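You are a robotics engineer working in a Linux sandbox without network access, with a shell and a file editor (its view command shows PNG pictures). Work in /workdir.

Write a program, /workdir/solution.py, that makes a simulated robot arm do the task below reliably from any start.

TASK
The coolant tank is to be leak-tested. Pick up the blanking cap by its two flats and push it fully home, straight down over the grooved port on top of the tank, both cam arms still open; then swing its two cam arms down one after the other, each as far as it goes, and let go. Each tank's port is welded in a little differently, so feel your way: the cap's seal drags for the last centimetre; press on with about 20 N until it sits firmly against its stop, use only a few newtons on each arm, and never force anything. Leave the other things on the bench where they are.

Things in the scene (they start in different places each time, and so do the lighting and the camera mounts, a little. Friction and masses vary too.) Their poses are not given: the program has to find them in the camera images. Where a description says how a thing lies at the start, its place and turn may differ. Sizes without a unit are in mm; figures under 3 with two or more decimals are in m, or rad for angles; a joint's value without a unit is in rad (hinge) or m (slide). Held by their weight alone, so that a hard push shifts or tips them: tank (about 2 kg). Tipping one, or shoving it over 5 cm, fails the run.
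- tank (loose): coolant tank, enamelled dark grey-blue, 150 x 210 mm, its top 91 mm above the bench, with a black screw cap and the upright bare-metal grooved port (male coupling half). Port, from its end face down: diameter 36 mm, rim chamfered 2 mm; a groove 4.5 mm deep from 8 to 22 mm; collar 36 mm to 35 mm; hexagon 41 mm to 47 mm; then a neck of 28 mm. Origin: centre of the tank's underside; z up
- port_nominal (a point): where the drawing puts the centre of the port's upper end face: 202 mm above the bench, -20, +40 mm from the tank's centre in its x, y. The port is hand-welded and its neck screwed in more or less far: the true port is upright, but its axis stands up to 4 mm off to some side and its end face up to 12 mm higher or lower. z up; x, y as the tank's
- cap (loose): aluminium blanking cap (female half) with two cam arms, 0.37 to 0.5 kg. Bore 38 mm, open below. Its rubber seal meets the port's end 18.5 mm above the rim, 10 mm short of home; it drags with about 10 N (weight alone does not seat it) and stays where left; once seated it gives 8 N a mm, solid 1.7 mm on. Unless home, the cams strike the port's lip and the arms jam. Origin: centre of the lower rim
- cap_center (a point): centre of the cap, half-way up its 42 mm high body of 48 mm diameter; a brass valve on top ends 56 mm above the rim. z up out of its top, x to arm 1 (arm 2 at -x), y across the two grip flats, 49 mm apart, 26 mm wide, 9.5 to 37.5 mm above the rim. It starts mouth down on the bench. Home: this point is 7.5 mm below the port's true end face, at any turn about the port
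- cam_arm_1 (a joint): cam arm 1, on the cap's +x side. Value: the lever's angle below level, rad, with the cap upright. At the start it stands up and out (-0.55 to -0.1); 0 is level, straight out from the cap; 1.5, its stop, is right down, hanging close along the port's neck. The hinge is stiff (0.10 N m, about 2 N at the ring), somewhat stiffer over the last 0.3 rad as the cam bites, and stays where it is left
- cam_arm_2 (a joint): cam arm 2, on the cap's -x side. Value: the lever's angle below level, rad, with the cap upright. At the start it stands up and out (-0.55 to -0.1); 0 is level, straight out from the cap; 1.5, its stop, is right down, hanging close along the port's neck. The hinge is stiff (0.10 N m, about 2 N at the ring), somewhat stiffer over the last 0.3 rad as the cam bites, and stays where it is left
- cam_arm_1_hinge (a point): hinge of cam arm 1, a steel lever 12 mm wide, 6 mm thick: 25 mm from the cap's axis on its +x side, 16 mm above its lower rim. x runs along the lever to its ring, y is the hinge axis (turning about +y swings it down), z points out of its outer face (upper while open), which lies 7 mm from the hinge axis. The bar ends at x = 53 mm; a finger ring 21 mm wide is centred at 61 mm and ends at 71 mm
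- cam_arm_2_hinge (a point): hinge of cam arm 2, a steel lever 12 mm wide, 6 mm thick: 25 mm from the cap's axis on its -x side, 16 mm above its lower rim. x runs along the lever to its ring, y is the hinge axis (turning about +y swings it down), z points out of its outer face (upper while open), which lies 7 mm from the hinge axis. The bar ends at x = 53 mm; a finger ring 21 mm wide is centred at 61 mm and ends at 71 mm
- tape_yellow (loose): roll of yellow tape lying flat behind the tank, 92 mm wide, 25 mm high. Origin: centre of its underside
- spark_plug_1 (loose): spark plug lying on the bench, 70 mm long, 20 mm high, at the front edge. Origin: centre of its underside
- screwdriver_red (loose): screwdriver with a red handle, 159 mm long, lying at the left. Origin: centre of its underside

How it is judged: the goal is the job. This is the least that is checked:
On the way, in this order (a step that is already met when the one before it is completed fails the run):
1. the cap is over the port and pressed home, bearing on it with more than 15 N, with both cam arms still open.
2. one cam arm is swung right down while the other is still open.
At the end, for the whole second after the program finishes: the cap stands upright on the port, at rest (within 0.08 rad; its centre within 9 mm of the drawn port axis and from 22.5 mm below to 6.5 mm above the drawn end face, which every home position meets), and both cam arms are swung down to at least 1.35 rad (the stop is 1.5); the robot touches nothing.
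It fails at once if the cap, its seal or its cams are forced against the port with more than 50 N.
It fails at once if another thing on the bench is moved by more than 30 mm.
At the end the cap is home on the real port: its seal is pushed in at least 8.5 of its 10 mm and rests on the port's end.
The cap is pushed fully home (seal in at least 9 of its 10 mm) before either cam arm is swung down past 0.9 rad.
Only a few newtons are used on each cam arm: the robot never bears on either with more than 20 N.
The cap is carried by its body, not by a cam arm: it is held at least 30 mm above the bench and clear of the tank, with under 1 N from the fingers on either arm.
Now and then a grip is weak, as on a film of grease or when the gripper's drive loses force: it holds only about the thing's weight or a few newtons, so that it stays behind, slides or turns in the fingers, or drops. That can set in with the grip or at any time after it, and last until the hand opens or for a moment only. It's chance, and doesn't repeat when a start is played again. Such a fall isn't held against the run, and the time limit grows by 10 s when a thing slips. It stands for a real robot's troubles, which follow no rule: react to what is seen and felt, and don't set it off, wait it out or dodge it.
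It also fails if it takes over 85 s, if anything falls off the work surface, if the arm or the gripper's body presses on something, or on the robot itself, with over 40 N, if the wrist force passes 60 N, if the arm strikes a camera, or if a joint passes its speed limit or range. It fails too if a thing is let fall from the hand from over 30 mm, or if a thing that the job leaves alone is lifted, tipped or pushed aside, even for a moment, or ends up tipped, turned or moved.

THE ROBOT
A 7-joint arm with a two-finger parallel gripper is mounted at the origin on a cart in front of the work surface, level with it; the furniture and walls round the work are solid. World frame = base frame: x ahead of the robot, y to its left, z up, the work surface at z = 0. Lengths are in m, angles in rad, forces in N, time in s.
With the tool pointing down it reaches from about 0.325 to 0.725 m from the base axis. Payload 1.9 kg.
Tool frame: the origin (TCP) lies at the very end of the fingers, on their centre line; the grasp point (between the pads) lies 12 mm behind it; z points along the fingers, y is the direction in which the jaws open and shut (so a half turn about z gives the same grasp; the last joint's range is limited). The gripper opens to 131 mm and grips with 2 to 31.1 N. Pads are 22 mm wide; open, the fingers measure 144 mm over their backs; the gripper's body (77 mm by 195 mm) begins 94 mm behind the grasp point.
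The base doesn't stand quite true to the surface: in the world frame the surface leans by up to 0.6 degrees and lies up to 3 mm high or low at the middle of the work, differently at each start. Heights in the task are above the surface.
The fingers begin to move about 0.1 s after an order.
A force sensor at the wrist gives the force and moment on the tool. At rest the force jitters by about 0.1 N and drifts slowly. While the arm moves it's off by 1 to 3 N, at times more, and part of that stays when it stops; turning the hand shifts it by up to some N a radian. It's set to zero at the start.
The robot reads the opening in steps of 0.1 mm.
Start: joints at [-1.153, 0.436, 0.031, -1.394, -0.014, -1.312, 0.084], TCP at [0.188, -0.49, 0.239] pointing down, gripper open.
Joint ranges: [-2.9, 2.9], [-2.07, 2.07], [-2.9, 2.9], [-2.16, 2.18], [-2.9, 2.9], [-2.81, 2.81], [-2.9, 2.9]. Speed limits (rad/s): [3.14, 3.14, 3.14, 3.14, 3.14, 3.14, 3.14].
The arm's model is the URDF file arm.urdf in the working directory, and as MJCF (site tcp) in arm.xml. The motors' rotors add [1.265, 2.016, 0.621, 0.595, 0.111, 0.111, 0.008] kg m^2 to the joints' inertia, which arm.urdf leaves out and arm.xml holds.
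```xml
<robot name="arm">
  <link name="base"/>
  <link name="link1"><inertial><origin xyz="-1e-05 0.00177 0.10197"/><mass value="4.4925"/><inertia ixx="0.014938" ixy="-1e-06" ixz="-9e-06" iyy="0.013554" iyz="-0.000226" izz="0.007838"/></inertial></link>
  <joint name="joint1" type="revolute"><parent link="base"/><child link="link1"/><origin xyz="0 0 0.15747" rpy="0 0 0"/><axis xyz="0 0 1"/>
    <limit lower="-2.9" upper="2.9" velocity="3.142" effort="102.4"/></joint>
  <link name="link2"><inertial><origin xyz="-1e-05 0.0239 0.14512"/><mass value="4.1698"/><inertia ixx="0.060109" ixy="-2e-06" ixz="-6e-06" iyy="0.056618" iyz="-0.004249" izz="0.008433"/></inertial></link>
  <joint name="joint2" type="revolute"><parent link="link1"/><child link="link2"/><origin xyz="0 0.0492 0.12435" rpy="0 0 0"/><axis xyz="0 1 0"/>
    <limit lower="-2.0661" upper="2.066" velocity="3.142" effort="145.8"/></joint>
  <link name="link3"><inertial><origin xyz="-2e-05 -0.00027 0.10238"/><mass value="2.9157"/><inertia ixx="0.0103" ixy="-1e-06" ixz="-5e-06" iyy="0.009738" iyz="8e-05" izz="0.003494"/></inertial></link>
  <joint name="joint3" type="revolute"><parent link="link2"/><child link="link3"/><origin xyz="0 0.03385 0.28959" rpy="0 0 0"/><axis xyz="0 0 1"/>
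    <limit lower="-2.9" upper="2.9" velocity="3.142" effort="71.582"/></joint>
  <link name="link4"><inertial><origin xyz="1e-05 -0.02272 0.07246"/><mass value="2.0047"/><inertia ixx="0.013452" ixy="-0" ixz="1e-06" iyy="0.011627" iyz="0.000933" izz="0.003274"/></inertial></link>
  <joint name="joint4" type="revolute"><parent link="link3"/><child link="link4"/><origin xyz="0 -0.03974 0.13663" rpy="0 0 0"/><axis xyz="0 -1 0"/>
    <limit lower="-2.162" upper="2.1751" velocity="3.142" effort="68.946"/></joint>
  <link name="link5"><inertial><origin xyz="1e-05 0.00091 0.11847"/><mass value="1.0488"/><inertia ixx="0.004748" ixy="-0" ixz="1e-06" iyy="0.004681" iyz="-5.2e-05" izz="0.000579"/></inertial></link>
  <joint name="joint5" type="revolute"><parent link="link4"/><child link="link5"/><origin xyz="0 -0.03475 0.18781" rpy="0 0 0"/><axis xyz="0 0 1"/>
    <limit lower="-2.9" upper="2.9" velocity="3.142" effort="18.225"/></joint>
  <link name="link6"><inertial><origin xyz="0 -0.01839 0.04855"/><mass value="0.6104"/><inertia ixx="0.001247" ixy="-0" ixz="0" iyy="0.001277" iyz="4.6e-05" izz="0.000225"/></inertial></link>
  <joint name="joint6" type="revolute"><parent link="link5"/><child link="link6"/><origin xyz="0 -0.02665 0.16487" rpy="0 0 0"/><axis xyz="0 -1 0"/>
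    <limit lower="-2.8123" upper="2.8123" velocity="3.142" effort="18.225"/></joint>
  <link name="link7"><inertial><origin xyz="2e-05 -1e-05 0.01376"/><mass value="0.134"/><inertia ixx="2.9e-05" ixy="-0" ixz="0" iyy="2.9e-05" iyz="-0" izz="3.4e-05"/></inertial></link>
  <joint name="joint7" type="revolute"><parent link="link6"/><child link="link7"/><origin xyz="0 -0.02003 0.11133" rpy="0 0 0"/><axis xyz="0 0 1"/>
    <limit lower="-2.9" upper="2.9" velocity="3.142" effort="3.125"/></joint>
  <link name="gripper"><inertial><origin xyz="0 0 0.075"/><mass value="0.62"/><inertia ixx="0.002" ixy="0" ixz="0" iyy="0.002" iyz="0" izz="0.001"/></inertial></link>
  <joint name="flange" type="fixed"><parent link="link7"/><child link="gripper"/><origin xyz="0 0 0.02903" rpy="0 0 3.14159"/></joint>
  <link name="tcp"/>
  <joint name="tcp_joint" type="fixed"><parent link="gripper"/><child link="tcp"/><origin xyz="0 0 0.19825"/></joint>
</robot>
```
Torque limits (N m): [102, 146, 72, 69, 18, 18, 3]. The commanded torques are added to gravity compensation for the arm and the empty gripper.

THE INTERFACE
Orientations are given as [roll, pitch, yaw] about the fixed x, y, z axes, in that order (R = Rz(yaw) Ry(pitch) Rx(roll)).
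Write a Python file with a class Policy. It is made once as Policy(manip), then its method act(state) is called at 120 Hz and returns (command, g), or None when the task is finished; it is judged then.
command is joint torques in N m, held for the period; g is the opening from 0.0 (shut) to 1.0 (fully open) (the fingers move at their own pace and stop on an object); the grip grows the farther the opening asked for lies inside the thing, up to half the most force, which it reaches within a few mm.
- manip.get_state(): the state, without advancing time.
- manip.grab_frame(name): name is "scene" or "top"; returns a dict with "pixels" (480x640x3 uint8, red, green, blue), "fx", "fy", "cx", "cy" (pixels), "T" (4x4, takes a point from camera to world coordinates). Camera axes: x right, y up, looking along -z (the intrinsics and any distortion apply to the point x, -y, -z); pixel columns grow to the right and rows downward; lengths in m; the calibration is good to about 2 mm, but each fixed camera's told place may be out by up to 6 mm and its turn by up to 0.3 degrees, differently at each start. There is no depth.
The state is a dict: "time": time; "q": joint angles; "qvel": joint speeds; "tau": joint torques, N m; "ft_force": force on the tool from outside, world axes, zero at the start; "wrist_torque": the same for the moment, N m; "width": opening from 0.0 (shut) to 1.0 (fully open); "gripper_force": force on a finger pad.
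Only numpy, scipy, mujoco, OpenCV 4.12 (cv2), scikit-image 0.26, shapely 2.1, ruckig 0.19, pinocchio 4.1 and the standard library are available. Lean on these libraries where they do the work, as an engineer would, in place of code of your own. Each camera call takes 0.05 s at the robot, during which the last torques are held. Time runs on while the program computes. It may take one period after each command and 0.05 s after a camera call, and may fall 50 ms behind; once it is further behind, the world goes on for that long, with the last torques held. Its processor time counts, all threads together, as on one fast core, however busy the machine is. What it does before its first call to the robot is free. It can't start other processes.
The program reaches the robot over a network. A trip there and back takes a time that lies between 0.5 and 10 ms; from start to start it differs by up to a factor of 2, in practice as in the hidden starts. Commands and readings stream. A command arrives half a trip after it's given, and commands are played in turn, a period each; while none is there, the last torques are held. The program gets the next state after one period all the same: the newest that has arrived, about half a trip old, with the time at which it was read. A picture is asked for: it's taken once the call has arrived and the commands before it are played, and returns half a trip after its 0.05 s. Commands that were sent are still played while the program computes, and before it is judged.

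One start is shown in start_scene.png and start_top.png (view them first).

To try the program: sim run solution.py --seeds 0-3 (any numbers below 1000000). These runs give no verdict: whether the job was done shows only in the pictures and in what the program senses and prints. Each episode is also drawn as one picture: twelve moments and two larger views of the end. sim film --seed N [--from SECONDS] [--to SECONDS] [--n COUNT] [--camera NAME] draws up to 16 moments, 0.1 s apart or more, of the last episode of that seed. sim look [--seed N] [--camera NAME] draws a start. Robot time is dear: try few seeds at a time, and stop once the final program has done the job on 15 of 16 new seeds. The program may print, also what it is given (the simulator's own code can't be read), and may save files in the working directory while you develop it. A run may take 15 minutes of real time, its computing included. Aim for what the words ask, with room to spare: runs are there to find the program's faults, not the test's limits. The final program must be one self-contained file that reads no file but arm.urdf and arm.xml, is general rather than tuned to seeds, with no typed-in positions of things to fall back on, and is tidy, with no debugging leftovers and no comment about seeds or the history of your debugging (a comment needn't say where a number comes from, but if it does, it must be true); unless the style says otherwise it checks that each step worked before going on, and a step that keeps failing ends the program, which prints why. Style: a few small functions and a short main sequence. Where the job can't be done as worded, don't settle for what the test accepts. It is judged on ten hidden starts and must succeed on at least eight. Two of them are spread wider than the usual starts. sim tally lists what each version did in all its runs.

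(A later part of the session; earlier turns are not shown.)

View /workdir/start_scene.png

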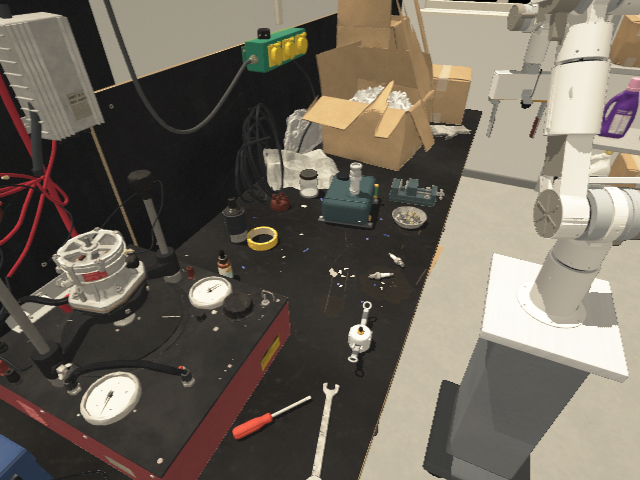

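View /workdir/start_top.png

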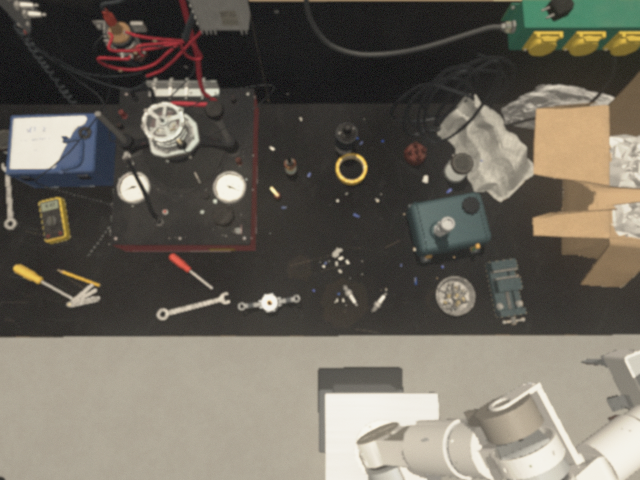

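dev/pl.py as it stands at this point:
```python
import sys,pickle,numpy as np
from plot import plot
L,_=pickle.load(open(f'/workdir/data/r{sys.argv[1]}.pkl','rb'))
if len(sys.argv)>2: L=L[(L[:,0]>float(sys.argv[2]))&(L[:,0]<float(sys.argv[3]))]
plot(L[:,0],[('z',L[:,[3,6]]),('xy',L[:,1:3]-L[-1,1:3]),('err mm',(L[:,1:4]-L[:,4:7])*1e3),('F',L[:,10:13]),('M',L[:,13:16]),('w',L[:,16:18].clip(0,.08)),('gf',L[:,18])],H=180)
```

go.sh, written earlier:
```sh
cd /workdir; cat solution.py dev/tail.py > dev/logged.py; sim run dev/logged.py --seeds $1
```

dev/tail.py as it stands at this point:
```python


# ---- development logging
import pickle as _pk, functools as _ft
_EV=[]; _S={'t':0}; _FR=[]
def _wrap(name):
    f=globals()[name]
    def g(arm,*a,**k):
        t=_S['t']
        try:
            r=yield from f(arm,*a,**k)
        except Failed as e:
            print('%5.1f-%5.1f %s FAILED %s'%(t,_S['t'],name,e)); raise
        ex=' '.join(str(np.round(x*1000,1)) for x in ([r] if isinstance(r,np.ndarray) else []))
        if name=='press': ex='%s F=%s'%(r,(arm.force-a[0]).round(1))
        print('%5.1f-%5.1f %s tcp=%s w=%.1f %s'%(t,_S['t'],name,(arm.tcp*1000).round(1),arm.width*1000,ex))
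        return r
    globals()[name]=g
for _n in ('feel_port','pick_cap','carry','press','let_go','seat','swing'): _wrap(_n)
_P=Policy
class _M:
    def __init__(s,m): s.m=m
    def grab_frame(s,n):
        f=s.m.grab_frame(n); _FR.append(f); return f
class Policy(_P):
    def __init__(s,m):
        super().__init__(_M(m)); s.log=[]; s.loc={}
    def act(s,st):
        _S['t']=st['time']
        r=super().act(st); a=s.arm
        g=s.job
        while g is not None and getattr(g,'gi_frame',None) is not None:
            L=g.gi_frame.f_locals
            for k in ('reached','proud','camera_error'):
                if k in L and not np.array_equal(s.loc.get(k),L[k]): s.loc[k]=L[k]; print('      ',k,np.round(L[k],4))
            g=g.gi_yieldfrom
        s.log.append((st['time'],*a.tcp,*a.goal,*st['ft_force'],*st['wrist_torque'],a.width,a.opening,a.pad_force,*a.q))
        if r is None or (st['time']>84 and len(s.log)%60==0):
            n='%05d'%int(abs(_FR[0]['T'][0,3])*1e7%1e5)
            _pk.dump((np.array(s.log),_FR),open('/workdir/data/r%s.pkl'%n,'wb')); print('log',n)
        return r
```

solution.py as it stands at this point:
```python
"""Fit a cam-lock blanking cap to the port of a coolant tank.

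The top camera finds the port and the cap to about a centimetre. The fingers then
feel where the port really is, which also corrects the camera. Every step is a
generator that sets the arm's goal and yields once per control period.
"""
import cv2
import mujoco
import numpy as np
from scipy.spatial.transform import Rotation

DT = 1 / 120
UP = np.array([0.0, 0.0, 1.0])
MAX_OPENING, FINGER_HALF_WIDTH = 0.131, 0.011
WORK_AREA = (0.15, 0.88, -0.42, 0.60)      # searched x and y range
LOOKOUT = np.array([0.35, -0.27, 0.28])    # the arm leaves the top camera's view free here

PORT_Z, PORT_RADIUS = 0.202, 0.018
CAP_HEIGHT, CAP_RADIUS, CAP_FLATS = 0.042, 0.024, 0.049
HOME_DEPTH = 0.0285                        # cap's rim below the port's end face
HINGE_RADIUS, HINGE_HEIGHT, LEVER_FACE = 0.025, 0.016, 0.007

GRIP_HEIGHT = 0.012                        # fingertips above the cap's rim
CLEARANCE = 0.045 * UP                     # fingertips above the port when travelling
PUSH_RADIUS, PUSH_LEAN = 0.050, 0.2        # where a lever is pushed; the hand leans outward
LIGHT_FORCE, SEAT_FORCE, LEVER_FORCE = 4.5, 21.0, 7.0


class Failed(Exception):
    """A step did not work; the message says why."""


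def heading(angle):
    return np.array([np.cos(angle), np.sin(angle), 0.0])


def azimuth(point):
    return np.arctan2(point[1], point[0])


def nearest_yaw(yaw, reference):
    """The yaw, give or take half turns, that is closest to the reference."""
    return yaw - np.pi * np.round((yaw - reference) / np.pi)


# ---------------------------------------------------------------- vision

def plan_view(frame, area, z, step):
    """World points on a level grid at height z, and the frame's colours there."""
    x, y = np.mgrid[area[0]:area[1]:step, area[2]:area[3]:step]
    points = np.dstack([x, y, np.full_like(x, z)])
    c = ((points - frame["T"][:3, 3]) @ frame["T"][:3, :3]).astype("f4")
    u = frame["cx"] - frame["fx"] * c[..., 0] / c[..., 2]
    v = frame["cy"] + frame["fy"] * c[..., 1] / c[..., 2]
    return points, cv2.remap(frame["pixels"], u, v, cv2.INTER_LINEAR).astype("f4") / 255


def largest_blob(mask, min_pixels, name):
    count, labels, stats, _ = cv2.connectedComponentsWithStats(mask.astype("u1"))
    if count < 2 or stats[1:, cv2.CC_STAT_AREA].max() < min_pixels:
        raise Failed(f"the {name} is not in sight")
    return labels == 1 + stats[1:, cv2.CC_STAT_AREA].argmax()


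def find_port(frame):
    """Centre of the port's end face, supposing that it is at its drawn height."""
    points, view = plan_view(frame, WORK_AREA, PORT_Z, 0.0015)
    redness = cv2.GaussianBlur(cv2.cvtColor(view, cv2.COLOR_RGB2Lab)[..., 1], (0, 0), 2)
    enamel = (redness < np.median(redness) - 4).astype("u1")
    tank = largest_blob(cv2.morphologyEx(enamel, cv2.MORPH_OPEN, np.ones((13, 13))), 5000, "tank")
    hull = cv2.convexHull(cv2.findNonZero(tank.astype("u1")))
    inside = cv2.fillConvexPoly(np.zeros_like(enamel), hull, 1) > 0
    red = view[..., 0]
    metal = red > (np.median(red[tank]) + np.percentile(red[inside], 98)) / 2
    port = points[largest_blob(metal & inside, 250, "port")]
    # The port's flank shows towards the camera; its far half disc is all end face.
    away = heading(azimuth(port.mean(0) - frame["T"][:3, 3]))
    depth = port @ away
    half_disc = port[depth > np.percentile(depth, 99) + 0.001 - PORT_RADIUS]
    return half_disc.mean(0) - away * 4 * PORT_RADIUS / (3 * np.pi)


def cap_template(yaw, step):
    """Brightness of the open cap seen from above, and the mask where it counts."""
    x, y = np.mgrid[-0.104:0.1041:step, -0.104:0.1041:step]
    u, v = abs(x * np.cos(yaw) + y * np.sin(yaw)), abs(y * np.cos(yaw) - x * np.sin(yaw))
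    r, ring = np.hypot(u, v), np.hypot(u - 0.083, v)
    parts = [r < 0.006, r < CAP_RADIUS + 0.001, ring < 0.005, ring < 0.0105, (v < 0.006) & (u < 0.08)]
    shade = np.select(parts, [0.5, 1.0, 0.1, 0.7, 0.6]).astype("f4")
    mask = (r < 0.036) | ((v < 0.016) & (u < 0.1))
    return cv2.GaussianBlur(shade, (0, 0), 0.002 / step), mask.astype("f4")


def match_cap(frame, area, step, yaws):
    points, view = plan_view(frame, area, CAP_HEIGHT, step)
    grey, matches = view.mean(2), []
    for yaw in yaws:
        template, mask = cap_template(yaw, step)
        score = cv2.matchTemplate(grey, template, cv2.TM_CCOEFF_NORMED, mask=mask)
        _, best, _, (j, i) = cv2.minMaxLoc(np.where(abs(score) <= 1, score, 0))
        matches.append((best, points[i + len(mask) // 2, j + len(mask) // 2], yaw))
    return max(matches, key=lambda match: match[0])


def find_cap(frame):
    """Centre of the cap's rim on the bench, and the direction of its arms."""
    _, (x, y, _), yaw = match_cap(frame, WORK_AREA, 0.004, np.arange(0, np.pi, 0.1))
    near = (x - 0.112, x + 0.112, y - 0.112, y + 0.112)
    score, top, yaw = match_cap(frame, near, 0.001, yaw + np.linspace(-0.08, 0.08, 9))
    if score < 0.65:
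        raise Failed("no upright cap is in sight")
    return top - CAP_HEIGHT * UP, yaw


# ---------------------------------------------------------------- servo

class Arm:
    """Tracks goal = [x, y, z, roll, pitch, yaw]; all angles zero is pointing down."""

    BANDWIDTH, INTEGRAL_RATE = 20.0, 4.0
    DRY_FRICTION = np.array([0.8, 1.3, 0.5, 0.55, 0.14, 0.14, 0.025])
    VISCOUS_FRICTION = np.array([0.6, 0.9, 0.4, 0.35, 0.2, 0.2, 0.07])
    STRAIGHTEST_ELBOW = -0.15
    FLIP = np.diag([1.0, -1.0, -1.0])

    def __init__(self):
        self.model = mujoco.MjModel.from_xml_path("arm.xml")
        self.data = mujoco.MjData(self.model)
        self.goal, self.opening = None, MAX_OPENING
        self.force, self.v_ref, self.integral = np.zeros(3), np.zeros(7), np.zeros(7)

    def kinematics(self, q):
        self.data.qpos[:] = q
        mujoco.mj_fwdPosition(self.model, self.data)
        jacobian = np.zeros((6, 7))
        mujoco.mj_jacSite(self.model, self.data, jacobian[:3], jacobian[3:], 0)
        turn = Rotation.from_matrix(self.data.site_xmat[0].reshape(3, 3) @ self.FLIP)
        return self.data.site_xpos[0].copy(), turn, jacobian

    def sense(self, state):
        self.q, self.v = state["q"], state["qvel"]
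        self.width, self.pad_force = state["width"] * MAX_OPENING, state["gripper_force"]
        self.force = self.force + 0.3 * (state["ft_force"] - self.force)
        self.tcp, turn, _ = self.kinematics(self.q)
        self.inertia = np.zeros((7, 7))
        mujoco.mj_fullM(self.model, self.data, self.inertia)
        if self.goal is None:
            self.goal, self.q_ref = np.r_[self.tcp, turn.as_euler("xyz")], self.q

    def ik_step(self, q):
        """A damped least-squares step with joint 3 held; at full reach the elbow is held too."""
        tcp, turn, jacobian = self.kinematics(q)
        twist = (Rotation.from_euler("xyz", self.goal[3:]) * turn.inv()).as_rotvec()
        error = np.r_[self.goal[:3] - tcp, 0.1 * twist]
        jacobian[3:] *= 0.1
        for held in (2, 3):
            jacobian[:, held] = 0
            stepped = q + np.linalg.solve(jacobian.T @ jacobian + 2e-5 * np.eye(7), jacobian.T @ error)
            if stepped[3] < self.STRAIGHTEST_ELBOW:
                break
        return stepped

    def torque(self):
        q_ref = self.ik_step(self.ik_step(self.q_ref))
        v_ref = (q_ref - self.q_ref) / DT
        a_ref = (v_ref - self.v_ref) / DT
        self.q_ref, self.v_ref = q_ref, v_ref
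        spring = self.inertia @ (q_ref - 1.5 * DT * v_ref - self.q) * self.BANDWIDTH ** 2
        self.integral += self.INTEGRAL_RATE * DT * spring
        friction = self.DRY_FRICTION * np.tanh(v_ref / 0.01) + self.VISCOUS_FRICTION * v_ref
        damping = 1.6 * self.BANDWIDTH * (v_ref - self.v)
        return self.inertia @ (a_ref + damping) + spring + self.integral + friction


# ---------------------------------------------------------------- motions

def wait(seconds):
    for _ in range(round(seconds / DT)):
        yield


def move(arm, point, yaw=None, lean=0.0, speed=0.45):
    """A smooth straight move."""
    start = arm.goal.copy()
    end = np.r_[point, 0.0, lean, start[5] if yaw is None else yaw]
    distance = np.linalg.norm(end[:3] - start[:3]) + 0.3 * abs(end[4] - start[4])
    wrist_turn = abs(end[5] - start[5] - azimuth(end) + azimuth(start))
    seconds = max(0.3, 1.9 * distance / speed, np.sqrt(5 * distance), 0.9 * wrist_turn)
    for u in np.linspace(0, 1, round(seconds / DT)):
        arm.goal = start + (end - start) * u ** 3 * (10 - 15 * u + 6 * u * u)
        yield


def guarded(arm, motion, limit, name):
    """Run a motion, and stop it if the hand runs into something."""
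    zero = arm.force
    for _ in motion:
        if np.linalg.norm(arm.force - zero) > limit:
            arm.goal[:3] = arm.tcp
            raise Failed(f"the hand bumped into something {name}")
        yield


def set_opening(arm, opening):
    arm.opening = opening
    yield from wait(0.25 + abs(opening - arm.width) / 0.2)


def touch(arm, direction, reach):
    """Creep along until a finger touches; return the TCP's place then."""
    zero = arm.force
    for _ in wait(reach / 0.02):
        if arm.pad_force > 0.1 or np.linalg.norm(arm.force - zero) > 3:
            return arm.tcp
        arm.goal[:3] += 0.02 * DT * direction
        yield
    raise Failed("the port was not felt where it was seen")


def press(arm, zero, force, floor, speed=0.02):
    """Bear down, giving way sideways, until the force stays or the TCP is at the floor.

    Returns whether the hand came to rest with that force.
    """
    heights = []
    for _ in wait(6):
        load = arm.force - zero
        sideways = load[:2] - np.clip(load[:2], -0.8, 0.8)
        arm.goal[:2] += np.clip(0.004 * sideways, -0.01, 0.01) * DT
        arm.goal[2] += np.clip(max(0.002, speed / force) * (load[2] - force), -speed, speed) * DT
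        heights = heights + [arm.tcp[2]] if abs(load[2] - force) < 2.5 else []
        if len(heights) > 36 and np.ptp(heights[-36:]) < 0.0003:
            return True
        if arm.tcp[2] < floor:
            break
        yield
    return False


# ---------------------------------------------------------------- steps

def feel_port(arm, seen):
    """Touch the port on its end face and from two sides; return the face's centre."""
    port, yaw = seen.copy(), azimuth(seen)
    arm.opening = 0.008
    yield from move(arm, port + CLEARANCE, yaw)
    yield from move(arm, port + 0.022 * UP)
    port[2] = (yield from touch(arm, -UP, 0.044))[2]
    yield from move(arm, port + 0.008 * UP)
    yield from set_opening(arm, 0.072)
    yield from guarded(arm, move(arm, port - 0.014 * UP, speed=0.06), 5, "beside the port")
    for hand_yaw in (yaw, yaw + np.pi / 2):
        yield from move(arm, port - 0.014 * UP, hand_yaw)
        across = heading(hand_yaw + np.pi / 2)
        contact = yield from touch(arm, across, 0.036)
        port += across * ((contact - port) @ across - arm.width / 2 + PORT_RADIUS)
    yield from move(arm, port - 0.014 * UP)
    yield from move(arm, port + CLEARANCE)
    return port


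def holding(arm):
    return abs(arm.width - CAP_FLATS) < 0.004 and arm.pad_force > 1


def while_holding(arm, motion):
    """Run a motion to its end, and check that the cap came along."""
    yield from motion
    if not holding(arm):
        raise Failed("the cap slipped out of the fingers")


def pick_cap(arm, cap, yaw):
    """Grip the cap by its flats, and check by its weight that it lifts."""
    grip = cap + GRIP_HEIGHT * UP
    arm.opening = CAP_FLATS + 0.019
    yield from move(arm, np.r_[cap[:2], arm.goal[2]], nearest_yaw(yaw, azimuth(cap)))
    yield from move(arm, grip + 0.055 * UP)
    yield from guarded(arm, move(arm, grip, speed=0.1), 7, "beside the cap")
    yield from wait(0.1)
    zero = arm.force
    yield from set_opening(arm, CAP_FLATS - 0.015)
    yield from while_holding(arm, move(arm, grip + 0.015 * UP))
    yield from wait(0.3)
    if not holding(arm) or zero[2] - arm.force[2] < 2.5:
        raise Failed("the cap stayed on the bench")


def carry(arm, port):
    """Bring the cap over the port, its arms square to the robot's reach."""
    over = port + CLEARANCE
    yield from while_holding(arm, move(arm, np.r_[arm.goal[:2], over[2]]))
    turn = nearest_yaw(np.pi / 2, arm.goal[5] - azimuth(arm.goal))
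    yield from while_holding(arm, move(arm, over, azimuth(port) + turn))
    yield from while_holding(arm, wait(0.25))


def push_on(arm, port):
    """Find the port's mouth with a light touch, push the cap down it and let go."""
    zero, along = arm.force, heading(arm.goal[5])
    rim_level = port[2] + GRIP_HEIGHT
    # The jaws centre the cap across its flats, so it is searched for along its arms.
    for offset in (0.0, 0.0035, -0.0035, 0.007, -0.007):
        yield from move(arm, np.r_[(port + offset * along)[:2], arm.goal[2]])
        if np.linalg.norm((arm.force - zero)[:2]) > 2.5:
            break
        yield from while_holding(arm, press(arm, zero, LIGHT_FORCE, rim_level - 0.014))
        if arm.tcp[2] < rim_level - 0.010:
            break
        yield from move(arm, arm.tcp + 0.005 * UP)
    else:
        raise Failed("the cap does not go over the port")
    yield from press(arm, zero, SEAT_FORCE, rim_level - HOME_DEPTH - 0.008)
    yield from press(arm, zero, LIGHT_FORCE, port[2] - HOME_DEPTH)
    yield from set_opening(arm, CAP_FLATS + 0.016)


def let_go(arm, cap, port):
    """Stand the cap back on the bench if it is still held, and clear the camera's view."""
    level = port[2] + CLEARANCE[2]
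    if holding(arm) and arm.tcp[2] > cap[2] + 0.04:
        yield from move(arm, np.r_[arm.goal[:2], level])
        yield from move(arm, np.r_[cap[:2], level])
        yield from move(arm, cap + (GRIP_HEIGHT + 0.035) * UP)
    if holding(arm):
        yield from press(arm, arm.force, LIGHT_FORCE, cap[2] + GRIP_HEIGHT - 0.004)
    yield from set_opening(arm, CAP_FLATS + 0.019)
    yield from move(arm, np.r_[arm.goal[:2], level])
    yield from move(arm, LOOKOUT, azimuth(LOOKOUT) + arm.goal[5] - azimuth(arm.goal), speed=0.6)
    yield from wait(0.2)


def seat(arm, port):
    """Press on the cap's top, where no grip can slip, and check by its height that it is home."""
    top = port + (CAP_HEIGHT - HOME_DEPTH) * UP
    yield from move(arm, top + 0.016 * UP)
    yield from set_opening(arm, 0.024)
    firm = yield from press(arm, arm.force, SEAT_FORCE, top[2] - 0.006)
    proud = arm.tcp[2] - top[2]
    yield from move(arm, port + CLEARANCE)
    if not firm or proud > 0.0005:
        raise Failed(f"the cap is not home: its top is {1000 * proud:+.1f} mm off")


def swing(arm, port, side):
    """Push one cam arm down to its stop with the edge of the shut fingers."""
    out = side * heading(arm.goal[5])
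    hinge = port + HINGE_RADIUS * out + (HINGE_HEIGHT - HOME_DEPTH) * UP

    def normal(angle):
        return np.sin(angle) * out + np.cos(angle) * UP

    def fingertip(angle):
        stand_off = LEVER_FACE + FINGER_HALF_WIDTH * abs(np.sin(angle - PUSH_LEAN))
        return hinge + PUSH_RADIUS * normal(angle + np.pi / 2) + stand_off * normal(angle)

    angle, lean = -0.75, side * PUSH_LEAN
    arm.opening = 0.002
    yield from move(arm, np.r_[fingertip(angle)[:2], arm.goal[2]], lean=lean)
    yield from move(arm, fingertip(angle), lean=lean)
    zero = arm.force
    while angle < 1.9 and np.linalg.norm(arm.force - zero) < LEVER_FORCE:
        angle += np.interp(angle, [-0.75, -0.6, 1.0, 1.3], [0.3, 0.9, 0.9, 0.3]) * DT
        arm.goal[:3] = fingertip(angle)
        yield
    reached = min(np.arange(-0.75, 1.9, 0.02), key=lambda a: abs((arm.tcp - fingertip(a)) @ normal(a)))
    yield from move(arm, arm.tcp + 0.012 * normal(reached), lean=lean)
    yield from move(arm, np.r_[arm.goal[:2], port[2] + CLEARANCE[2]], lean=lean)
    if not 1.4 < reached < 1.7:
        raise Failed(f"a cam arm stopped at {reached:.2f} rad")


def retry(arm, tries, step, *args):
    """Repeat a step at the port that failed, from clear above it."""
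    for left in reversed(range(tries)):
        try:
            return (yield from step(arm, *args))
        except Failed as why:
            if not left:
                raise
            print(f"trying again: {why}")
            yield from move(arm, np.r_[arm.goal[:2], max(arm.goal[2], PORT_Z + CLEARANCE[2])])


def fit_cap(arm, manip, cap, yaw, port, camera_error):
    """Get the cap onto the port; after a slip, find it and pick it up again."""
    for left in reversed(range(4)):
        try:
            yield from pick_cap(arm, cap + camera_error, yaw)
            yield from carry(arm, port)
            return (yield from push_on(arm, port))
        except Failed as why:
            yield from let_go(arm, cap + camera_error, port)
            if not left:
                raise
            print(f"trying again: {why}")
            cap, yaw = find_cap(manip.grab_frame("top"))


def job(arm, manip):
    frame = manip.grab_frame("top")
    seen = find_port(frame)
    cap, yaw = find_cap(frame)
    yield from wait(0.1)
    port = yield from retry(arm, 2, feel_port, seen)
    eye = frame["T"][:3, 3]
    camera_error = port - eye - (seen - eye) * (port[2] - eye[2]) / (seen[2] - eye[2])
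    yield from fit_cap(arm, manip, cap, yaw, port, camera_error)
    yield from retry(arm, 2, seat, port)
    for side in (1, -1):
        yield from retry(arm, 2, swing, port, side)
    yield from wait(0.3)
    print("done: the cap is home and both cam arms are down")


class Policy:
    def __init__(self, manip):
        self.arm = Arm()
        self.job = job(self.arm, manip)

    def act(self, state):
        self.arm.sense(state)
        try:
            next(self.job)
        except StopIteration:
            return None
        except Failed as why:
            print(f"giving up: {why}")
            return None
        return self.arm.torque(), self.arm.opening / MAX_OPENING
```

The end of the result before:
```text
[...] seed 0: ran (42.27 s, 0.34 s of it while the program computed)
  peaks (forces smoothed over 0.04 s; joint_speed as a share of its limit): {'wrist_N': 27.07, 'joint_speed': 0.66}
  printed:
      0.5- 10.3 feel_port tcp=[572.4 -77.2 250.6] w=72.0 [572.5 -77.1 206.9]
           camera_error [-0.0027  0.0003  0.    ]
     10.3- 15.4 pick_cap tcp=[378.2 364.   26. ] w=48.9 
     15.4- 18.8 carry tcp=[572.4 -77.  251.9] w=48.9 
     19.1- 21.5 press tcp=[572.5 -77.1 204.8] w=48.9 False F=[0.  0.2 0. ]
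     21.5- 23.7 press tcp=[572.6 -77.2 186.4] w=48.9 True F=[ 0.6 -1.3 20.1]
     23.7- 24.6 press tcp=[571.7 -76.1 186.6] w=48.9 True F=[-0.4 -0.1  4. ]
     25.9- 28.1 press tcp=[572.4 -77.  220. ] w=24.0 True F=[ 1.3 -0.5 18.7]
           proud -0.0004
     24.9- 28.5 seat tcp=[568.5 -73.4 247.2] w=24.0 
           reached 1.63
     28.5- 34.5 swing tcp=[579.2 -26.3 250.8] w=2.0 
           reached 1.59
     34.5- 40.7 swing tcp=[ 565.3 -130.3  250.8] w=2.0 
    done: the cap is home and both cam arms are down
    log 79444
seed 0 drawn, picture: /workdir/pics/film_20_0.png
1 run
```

```bash
cd /workdir/dev; python pl.py 79444 18 42; cd ..; sim film --seed 0 --from 28 --to 41 --n 12
```

View /workdir/pics/plot.png

View /workdir/pics/film_20_0.png

```text
picture: /workdir/pics/part_0_0.png
```

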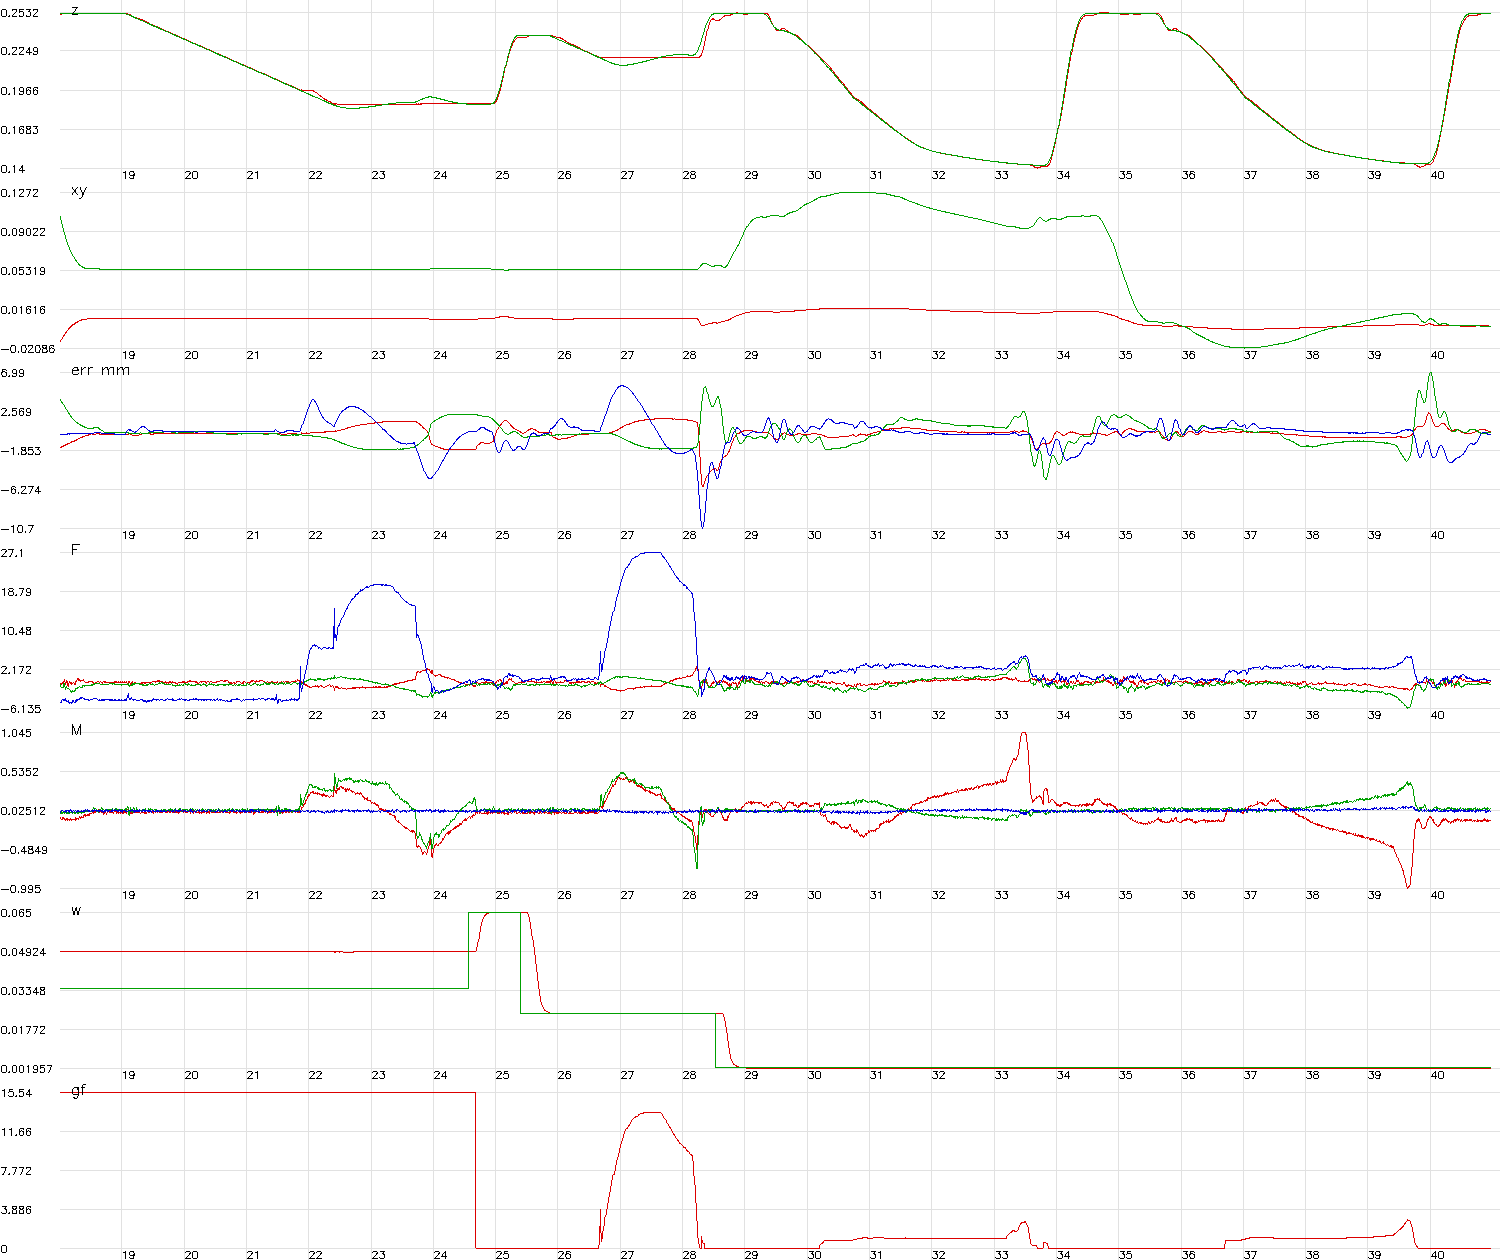

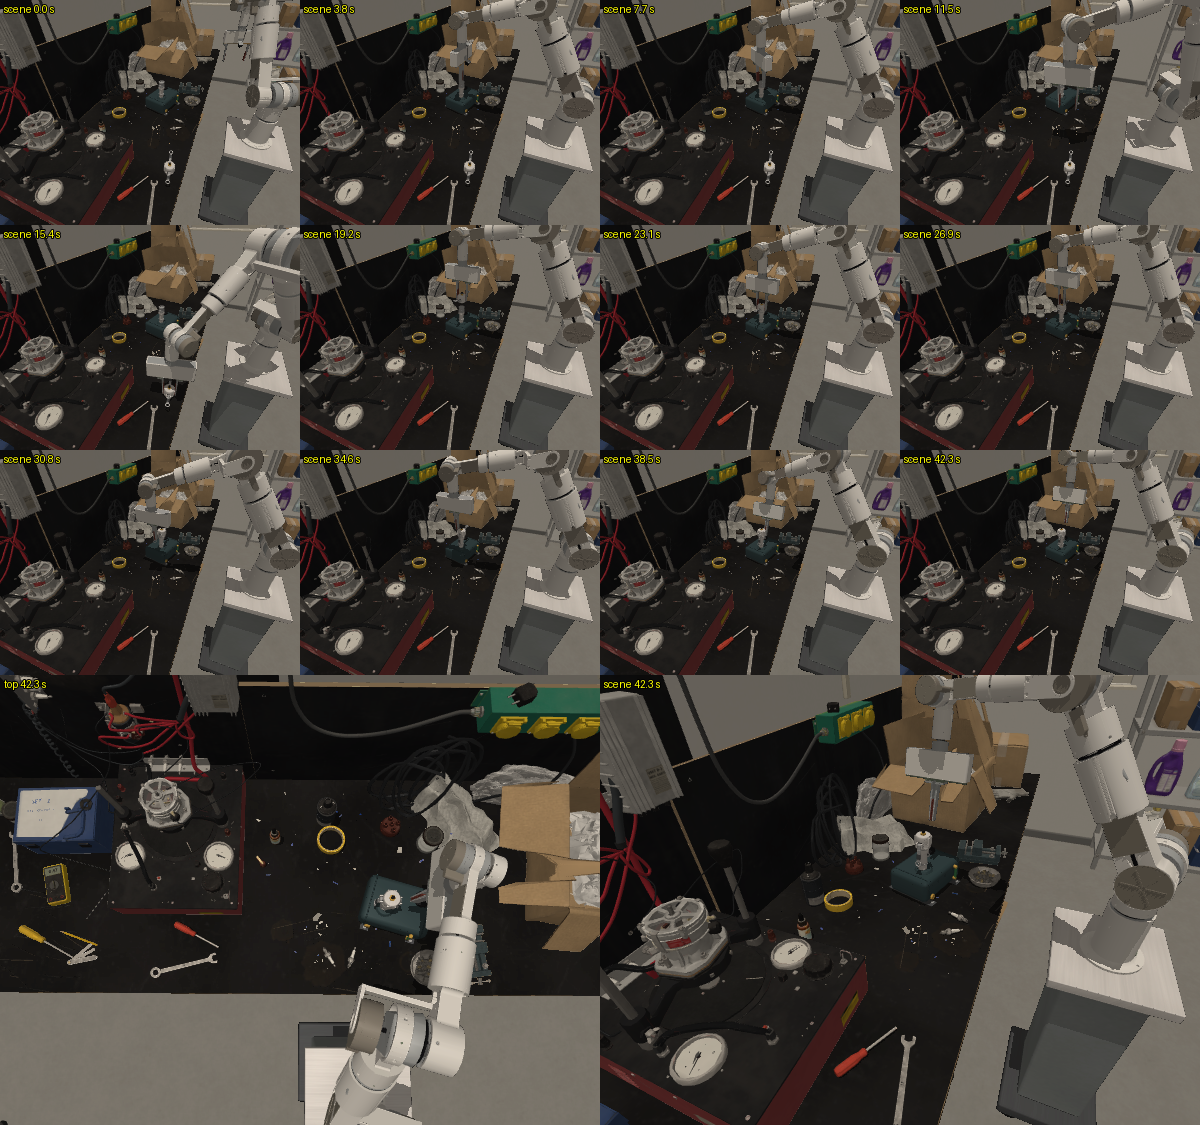

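```bash
cd /workdir/dev; cat > sw.py <<'E'
import sys,pickle,numpy as np
L,_=pickle.load(open(f'/workdir/data/r{sys.argv[1]}.pkl','rb'))
port=np.array(eval(sys.argv[2]))/1e3; UP=np.array([0,0,1.])
for side in (1,-1):
    K=L[(abs(L[:,8]-side*.2)<1e-6)]
    out=side*np.array([np.cos(K[0,9]),np.sin(K[0,9]),0]); h=port+.025*out-.0125*UP
    A=np.arange(-.8,1.9,.005); N=np.outer(np.sin(A),out)+np.outer(np.cos(A),UP)
    e=K[:,3].argmin(); z=K[45,10:13]; print('side',side)
    for r in list(K[60:e-80:24])+list(K[e-80:e+5:5]):
        i=abs(N@(r[1:4]-h)-.007-.011*abs(np.sin(A-.2))).argmin(); F=r[10:13]-z
        d=np.cos(A[i])*out-np.sin(A[i])*UP
        print('%.2f ang %.2f r %.1f h %.1f Fn %.1f Fd %.1f gf %.2f'%(r[0],A[i],(r[1:4]-h)@out*1e3,(r[3]-h[2])*1e3,F@N[i],F@d,r[18]))
E
python sw.py 79444 [572.5,-77.1,206.9]
```

View /workdir/pics/part_0_0.png

```text
side 1
29.77 ang -0.66 r 30.1 h 42.7 Fn -0.5 Fd 0.5 gf 0.00
29.97 ang -0.49 r 37.3 h 36.1 Fn -0.8 Fd 0.7 gf 0.00
30.17 ang -0.32 r 43.4 h 27.7 Fn 0.2 Fd 0.4 gf 0.00
30.37 ang -0.16 r 46.4 h 18.6 Fn 1.2 Fd -0.3 gf 0.77
30.57 ang 0.03 r 48.8 h 7.4 Fn 1.7 Fd -1.4 gf 0.74
30.77 ang 0.22 r 49.2 h -3.6 Fn 0.9 Fd -0.9 gf 0.82
30.97 ang 0.40 r 49.0 h -10.5 Fn 2.2 Fd -1.8 gf 1.00
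31.17 ang 0.58 r 47.9 h -17.8 Fn 2.1 Fd -1.7 gf 1.01
31.37 ang 0.75 r 46.1 h -25.1 Fn 2.1 Fd -1.9 gf 0.99
31.57 ang 0.92 r 42.6 h -32.0 Fn 2.3 Fd -2.0 gf 1.00
31.77 ang 1.08 r 37.9 h -37.9 Fn 2.6 Fd -1.5 gf 0.97
31.97 ang 1.20 r 33.9 h -41.6 Fn 2.2 Fd -1.7 gf 0.96
32.17 ang 1.28 r 30.8 h -43.7 Fn 2.4 Fd -2.1 gf 0.95
32.37 ang 1.34 r 28.2 h -45.4 Fn 2.3 Fd -2.0 gf 0.96
32.57 ang 1.40 r 25.6 h -46.9 Fn 2.2 Fd -2.0 gf 0.96
32.77 ang 1.46 r 23.0 h -48.3 Fn 2.4 Fd -2.1 gf 0.96
32.97 ang 1.53 r 20.0 h -49.5 Fn 2.1 Fd -1.9 gf 0.96
33.02 ang 1.54 r 19.2 h -49.8 Fn 2.4 Fd -1.9 gf 0.96
33.07 ang 1.56 r 18.5 h -50.1 Fn 2.3 Fd -2.1 gf 0.96
33.11 ang 1.57 r 17.9 h -50.3 Fn 2.5 Fd -2.0 gf 0.96
33.15 ang 1.58 r 17.3 h -50.5 Fn 2.6 Fd -1.9 gf 0.96
33.19 ang 1.60 r 16.7 h -50.8 Fn 2.5 Fd -2.1 gf 0.97
33.23 ang 1.60 r 16.3 h -51.0 Fn 3.1 Fd -2.8 gf 1.36
33.27 ang 1.61 r 16.2 h -51.0 Fn 3.6 Fd -3.3 gf 1.58
33.32 ang 1.61 r 16.0 h -51.1 Fn 4.0 Fd -3.8 gf 1.76
33.36 ang 1.62 r 15.5 h -51.3 Fn 3.7 Fd -3.2 gf 1.65
33.40 ang 1.63 r 14.8 h -51.8 Fn 4.6 Fd -4.3 gf 2.15
33.44 ang 1.64 r 14.6 h -51.8 Fn 5.3 Fd -4.7 gf 2.52
33.48 ang 1.64 r 14.6 h -51.9 Fn 5.7 Fd -5.0 gf 2.59
33.52 ang 1.64 r 14.6 h -51.9 Fn 5.0 Fd -4.9 gf 2.37
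33.57 ang 1.63 r 14.9 h -51.9 Fn 2.5 Fd -3.1 gf 1.39
33.61 ang 1.60 r 16.2 h -52.7 Fn 0.6 Fd -0.9 gf 0.28
33.65 ang 1.55 r 18.8 h -53.8 Fn 0.4 Fd -0.4 gf 0.26
33.69 ang 1.48 r 22.4 h -54.4 Fn 1.5 Fd 0.3 gf 0.06
side -1
36.06 ang 1.83 r 29.9 h 42.7 Fn 0.2 Fd 0.5 gf 0.00
36.26 ang -0.49 r 37.1 h 36.0 Fn -1.4 Fd -0.3 gf 0.00
36.46 ang -0.32 r 43.2 h 27.7 Fn -1.0 Fd 0.3 gf 0.00
36.66 ang -0.14 r 47.7 h 17.7 Fn -1.0 Fd 0.2 gf 0.00
36.86 ang 0.03 r 49.8 h 7.5 Fn 1.0 Fd 0.2 gf 0.76
37.06 ang 0.22 r 50.0 h -3.7 Fn 0.2 Fd 0.2 gf 0.93
37.26 ang 0.40 r 49.3 h -10.8 Fn 1.8 Fd -0.7 gf 1.03
37.46 ang 0.58 r 47.5 h -17.9 Fn 1.5 Fd -0.8 gf 1.00
37.66 ang 0.75 r 45.4 h -25.0 Fn 1.9 Fd -1.1 gf 0.98
37.86 ang 0.92 r 42.1 h -31.8 Fn 1.9 Fd -1.3 gf 0.97
38.06 ang 1.08 r 37.6 h -37.6 Fn 1.5 Fd -1.2 gf 0.96
38.26 ang 1.20 r 33.7 h -41.3 Fn 1.8 Fd -1.1 gf 0.95
38.46 ang 1.28 r 30.7 h -43.6 Fn 2.0 Fd -1.3 gf 0.96
38.66 ang 1.34 r 28.1 h -45.2 Fn 1.9 Fd -1.1 gf 1.00
38.86 ang 1.40 r 25.6 h -46.8 Fn 2.1 Fd -1.3 gf 1.03
39.06 ang 1.46 r 22.9 h -48.1 Fn 2.1 Fd -1.4 gf 1.08
39.17 ang 1.50 r 21.4 h -48.9 Fn 2.1 Fd -1.4 gf 1.14
39.22 ang 1.51 r 20.9 h -49.1 Fn 2.2 Fd -1.4 gf 1.16
39.26 ang 1.52 r 20.4 h -49.4 Fn 2.4 Fd -1.4 gf 1.19
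39.30 ang 1.53 r 19.8 h -49.6 Fn 2.6 Fd -1.6 gf 1.21
39.34 ang 1.54 r 19.3 h -49.8 Fn 2.4 Fd -1.8 gf 1.24
39.38 ang 1.55 r 18.7 h -50.1 Fn 2.6 Fd -1.8 gf 1.26
39.42 ang 1.57 r 18.2 h -50.3 Fn 2.8 Fd -2.1 gf 1.43
39.47 ang 1.57 r 17.8 h -50.5 Fn 3.3 Fd -2.3 gf 1.65
39.51 ang 1.58 r 17.7 h -50.6 Fn 3.8 Fd -2.6 gf 1.83
39.55 ang 1.58 r 17.5 h -50.6 Fn 4.3 Fd -2.9 gf 2.05
39.59 ang 1.58 r 17.3 h -50.7 Fn 4.8 Fd -3.7 gf 2.40
39.63 ang 1.59 r 17.2 h -50.8 Fn 5.4 Fd -4.3 gf 2.76
39.67 ang 1.59 r 17.1 h -50.8 Fn 5.1 Fd -4.0 gf 2.64
39.72 ang 1.58 r 17.4 h -51.0 Fn 3.1 Fd -3.0 gf 1.79
39.76 ang 1.56 r 18.2 h -51.8 Fn 1.1 Fd -0.4 gf 0.42
39.80 ang 1.53 r 19.8 h -53.1 Fn 0.3 Fd 1.5 gf 0.03
39.84 ang 1.48 r 22.7 h -53.7 Fn 0.4 Fd 1.5 gf 0.00
```

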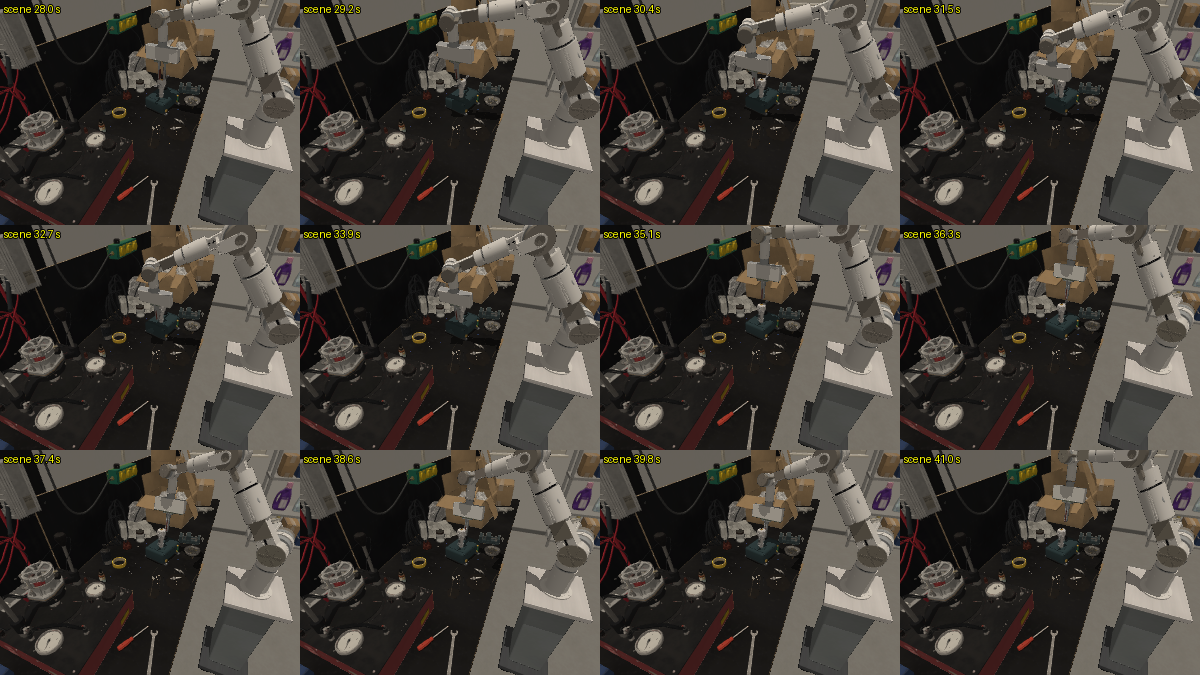

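```bash
cd /workdir; python - <<'E'
s=open('solution.py').read()
def rep(a,b):
    global s
    assert s.count(a)==1,a
    s=s.replace(a,b)
rep("""        self.q, self.v = state["q"], state["qvel"]
""","""        self.q, self.v, self.compliant = state["q"], state["qvel"], False
""")
rep("""        self.integral += self.INTEGRAL_RATE * DT * spring
""","""        if not self.compliant:
            self.integral += self.INTEGRAL_RATE * DT * spring
""")
rep("""        load = arm.force - zero
""","""        load = arm.force - zero
        arm.compliant = abs(load[2]) > 1.5
""")
rep("4.5, 21.0, 7.0","4.5, 21.0, 8.0")
rep("stand_off = LEVER_FACE + ","stand_off = LEVER_FACE - LEVER_GIVE + ")
rep("LIGHT_FORCE, SEAT_FORCE, LEVER_FORCE =","LEVER_GIVE = 0.003                         # measured: a lever's stop is felt this much late\nLIGHT_FORCE, SEAT_FORCE, LEVER_FORCE =")
rep("np.interp(angle, [-0.75, -0.6, 1.0, 1.3]","np.interp(angle, [-0.75, -0.6, 1.1, 1.4]")
rep("while angle < 1.9 and","while angle < 1.85 and")
rep("""    yield from move(arm, port + CLEARANCE)
    if not firm""","""    yield from move(arm, port + CLEARANCE, speed=0.1)
    if not firm""")
rep("arm.tcp + 0.012 * normal(reached), lean=lean)","arm.tcp + 0.012 * normal(reached), lean=lean, speed=0.05)")
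open('solution.py','w').write(s)
t=open('dev/tail.py').read()
t=t.replace("super().__init__(_M(m));","s.mm=_M(m); super().__init__(s.mm);")
t=t.replace("            n='%05d'","            if r is None: s.mm.grab_frame('scene'); s.mm.grab_frame('top')\n            n='%05d'")
open('dev/tail.py','w').write(t)
E
bash dev/go.sh 1-6
```

```text
seed 1: ran (40.42 s, 0.34 s of it while the program computed)
  peaks (forces smoothed over 0.04 s; joint_speed as a share of its limit): {'wrist_N': 20.55, 'joint_speed': 0.68}
  printed:
      0.5-  9.6 feel_port tcp=[587.5  -5.6 257.1] w=72.0 [587.5  -5.  213.4]
           camera_error [ 0.0043 -0.007   0.    ]
      9.6- 15.1 pick_cap tcp=[356.  366.4  26.1] w=48.9 
     15.1- 18.3 carry tcp=[587.3  -5.  258.3] w=48.9 
     18.6- 20.9 press tcp=[587.6  -5.2 211.4] w=48.9 False F=[-0.  -0.3 -0.1]
     20.9- 22.5 press tcp=[587.6  -5.2 195.3] w=48.9 True F=[-1.3  1.3 20.6]
     22.5- 23.1 press tcp=[587.6  -5.1 195.5] w=48.9 True F=[ 0.3 -0.1  4.9]
     24.4- 26.0 press tcp=[587.4  -5.  226.6] w=24.0 True F=[-1.3  1.1 20.5]
           proud -0.0003
     23.5- 26.8 seat tcp=[587.5  -4.3 257.4] w=24.0 
           reached 1.57
     26.8- 32.7 swing tcp=[586.8 -56.3 257.3] w=2.0 
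           reached 1.51
     32.7- 38.7 swing tcp=[588.1  49.1 257.3] w=2.0 
    done: the cap is home and both cam arms are down
    log 92720
seed 2: ran (41.93 s, 0.34 s of it while the program computed)
  peaks (forces smoothed over 0.04 s; joint_speed as a share of its limit): {'wrist_N': 20.55, 'joint_speed': 0.67}
  printed:
      0.5- 10.8 feel_port tcp=[670.2 -35.4 250.6] w=72.0 [670.4 -35.3 206.8]
           camera_error [-0.0052 -0.001   0.    ]
     10.8- 16.1 pick_cap tcp=[383.5 382.7  26. ] w=48.9 
     16.1- 19.5 carry tcp=[670.3 -35.4 251.8] w=48.9 
     19.8- 22.4 press tcp=[670.5 -35.  204.8] w=48.8 False F=[0.4 0.8 0.7]
     22.4- 23.8 press tcp=[670.6 -34.9 192.4] w=48.8 True F=[-1.2  1.1 20.6]
     23.8- 24.5 press tcp=[670.6 -34.8 192.6] w=48.8 True F=[ 0.3 -0.4  4.9]
     25.7- 27.4 press tcp=[670.3 -35.3 220. ] w=24.0 True F=[-1.3  1.3 20.3]
           proud -0.0004
     24.8- 28.2 seat tcp=[670.4 -34.6 251.1] w=24.0 
           reached 1.59
     28.2- 34.2 swing tcp=[672.9  15.9 250.8] w=2.0 
           reached 1.51
     34.2- 40.2 swing tcp=[667.2 -89.9 250.7] w=2.0 
    done: the cap is home and both cam arms are down
    log 11890
seed 3: ran (39.62 s, 0.34 s of it while the program computed)
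  peaks (forces smoothed over 0.04 s; joint_speed as a share of its limit): {'wrist_N': 20.29, 'joint_speed': 0.66}
  printed:
      0.5- 11.1 feel_port tcp=[598.5   7.9 238.7] w=72.0 [598.6   8.2 194.9]
           camera_error [-0.0003  0.0045  0.    ]
     11.1- 15.3 pick_cap tcp=[470.3 220.   26.1] w=48.9 
     15.3- 17.7 carry tcp=[598.4   8.  239.8] w=48.9 
     18.0- 20.4 press tcp=[598.6   8.4 192.8] w=48.9 False F=[-0.4 -0.1 -0.2]
     20.4- 21.7 press tcp=[599.    8.3 181.7] w=48.9 True F=[-1.3  1.2 20.6]
     21.7- 22.4 press tcp=[599.    8.4 181.9] w=48.9 True F=[ 0.6 -0.2  4.8]
     23.6- 25.2 press tcp=[598.6   8.3 208.1] w=24.0 True F=[-1.6  1.2 20.3]
           proud -0.0003
     22.7- 25.9 seat tcp=[598.3   8.9 238.9] w=24.0 
           reached 1.59
     25.9- 31.9 swing tcp=[598.2  59.4 238.8] w=2.0 
           reached 1.51
     31.9- 37.9 swing tcp=[599.2 -46.  238.8] w=2.0 
    done: the cap is home and both cam arms are down
    log 46449
seed 4: ran (39.24 s, 0.33 s of it while the program computed)
  peaks (forces smoothed over 0.04 s; joint_speed as a share of its limit): {'wrist_N': 20.51, 'joint_speed': 0.66}
  printed:
      0.5- 10.6 feel_port tcp=[578.8  65.9 240. ] w=72.0 [578.8  66.6 196.3]
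           camera_error [ 0.0067 -0.0015  0.    ]
     10.6- 14.6 pick_cap tcp=[418.7 185.   26.3] w=48.9 
     14.6- 16.9 carry tcp=[578.7  66.6 241.1] w=48.9 
     17.2- 19.6 press tcp=[578.8  66.7 194.3] w=48.9 False F=[0.1 0.2 0.2]
     19.6- 21.3 press tcp=[579.   66.6 175.9] w=48.9 True F=[-1.4  1.2 20.6]
     21.3- 21.9 press tcp=[579.   66.7 176.1] w=48.9 True F=[0.8 0.1 4.9]
     23.2- 24.8 press tcp=[578.7  66.7 209.5] w=24.0 True F=[-1.4  1.  20.4]
           proud -0.0003
     22.2- 25.6 seat tcp=[578.6  67.1 240.2] w=24.0 
           reached 1.59
     25.6- 31.5 swing tcp=[573.1 117.1 240.2] w=2.0 
           reached 1.51
     31.5- 37.5 swing tcp=[585.1  12.6 240.1] w=2.0 
    done: the cap is home and both cam arms are down
    log 80186
seed 5: ran (39.26 s, 0.32 s of it while the program computed)
  peaks (forces smoothed over 0.04 s; joint_speed as a share of its limit): {'wrist_N': 20.59, 'joint_speed': 0.66}
  printed:
      0.5- 10.7 feel_port tcp=[547.4 -40.7 232.5] w=72.0 [547.6 -40.3 188.9]
           camera_error [0.0022 0.0001 0.    ]
     10.7- 14.9 pick_cap tcp=[502.8 211.9  26. ] w=49.1 
     14.9- 17.3 carry tcp=[547.3 -40.4 233.7] w=49.1 
     17.6- 20.0 press tcp=[547.7 -40.9 186.8] w=49.1 False F=[ 0.1 -1.   0.2]
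     20.0- 21.4 press tcp=[547.7 -40.9 172.8] w=49.1 True F=[-1.3  0.6 20.8]
     21.4- 22.0 press tcp=[547.7 -40.9 172.9] w=49.1 True F=[ 0.9 -0.9  4.9]
     23.3- 24.9 press tcp=[547.5 -40.  202.1] w=24.0 True F=[-1.3  1.1 20.6]
           proud -0.0004
     22.4- 25.6 seat tcp=[547.4 -39.9 232.9] w=24.0 
           reached 1.57
     25.6- 31.5 swing tcp=[551.5  11.  232.8] w=2.0 
           reached 1.53
     31.5- 37.5 swing tcp=[543.6 -93.9 232.8] w=2.0 
    done: the cap is home and both cam arms are down
    log 43526
seed 6: ran (41.13 s, 0.36 s of it while the program computed)
  peaks (forces smoothed over 0.04 s; joint_speed as a share of its limit): {'wrist_N': 20.72, 'joint_speed': 0.68}
  printed:
      0.5- 10.3 feel_port tcp=[551.  -93.8 247.7] w=72.0 [551.1 -93.7 204.1]
           camera_error [-0.0016  0.0024  0.    ]
     10.3- 15.8 pick_cap tcp=[386.4 263.   26.2] w=48.9 
     15.8- 18.8 carry tcp=[550.9 -93.7 248.9] w=48.9 
     19.1- 21.6 press tcp=[551.2 -93.6 201.9] w=48.9 False F=[-0.1  0.   0.2]
     21.6- 23.3 press tcp=[551.2 -93.8 183.6] w=48.9 True F=[-1.2  1.3 20.8]
     23.3- 23.9 press tcp=[551.2 -93.7 183.8] w=48.9 True F=[ 0.8 -0.6  4.9]
     25.1- 26.7 press tcp=[551.  -93.7 217.2] w=24.0 True F=[-1.3  1.2 20.5]
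           proud -0.0004
     24.2- 27.5 seat tcp=[551.1 -92.7 248. ] w=24.0 
           reached 1.57
     27.5- 33.4 swing tcp=[ 542.4 -144.3  247.9] w=2.0 
           reached 1.51
     33.4- 39.4 swing tcp=[560.3 -40.4 247.9] w=2.0 
    done: the cap is home and both cam arms are down
    log 22244
seed 1 drawn, picture: /workdir/pics/film_26_1.png
seed 2 drawn, picture: /workdir/pics/film_26_2.png
seed 3 drawn, picture: /workdir/pics/film_26_3.png
seed 4 drawn, picture: /workdir/pics/film_26_4.png
seed 5 drawn, picture: /workdir/pics/film_26_5.png
seed 6 drawn, picture: /workdir/pics/film_26_6.png
6 run
```

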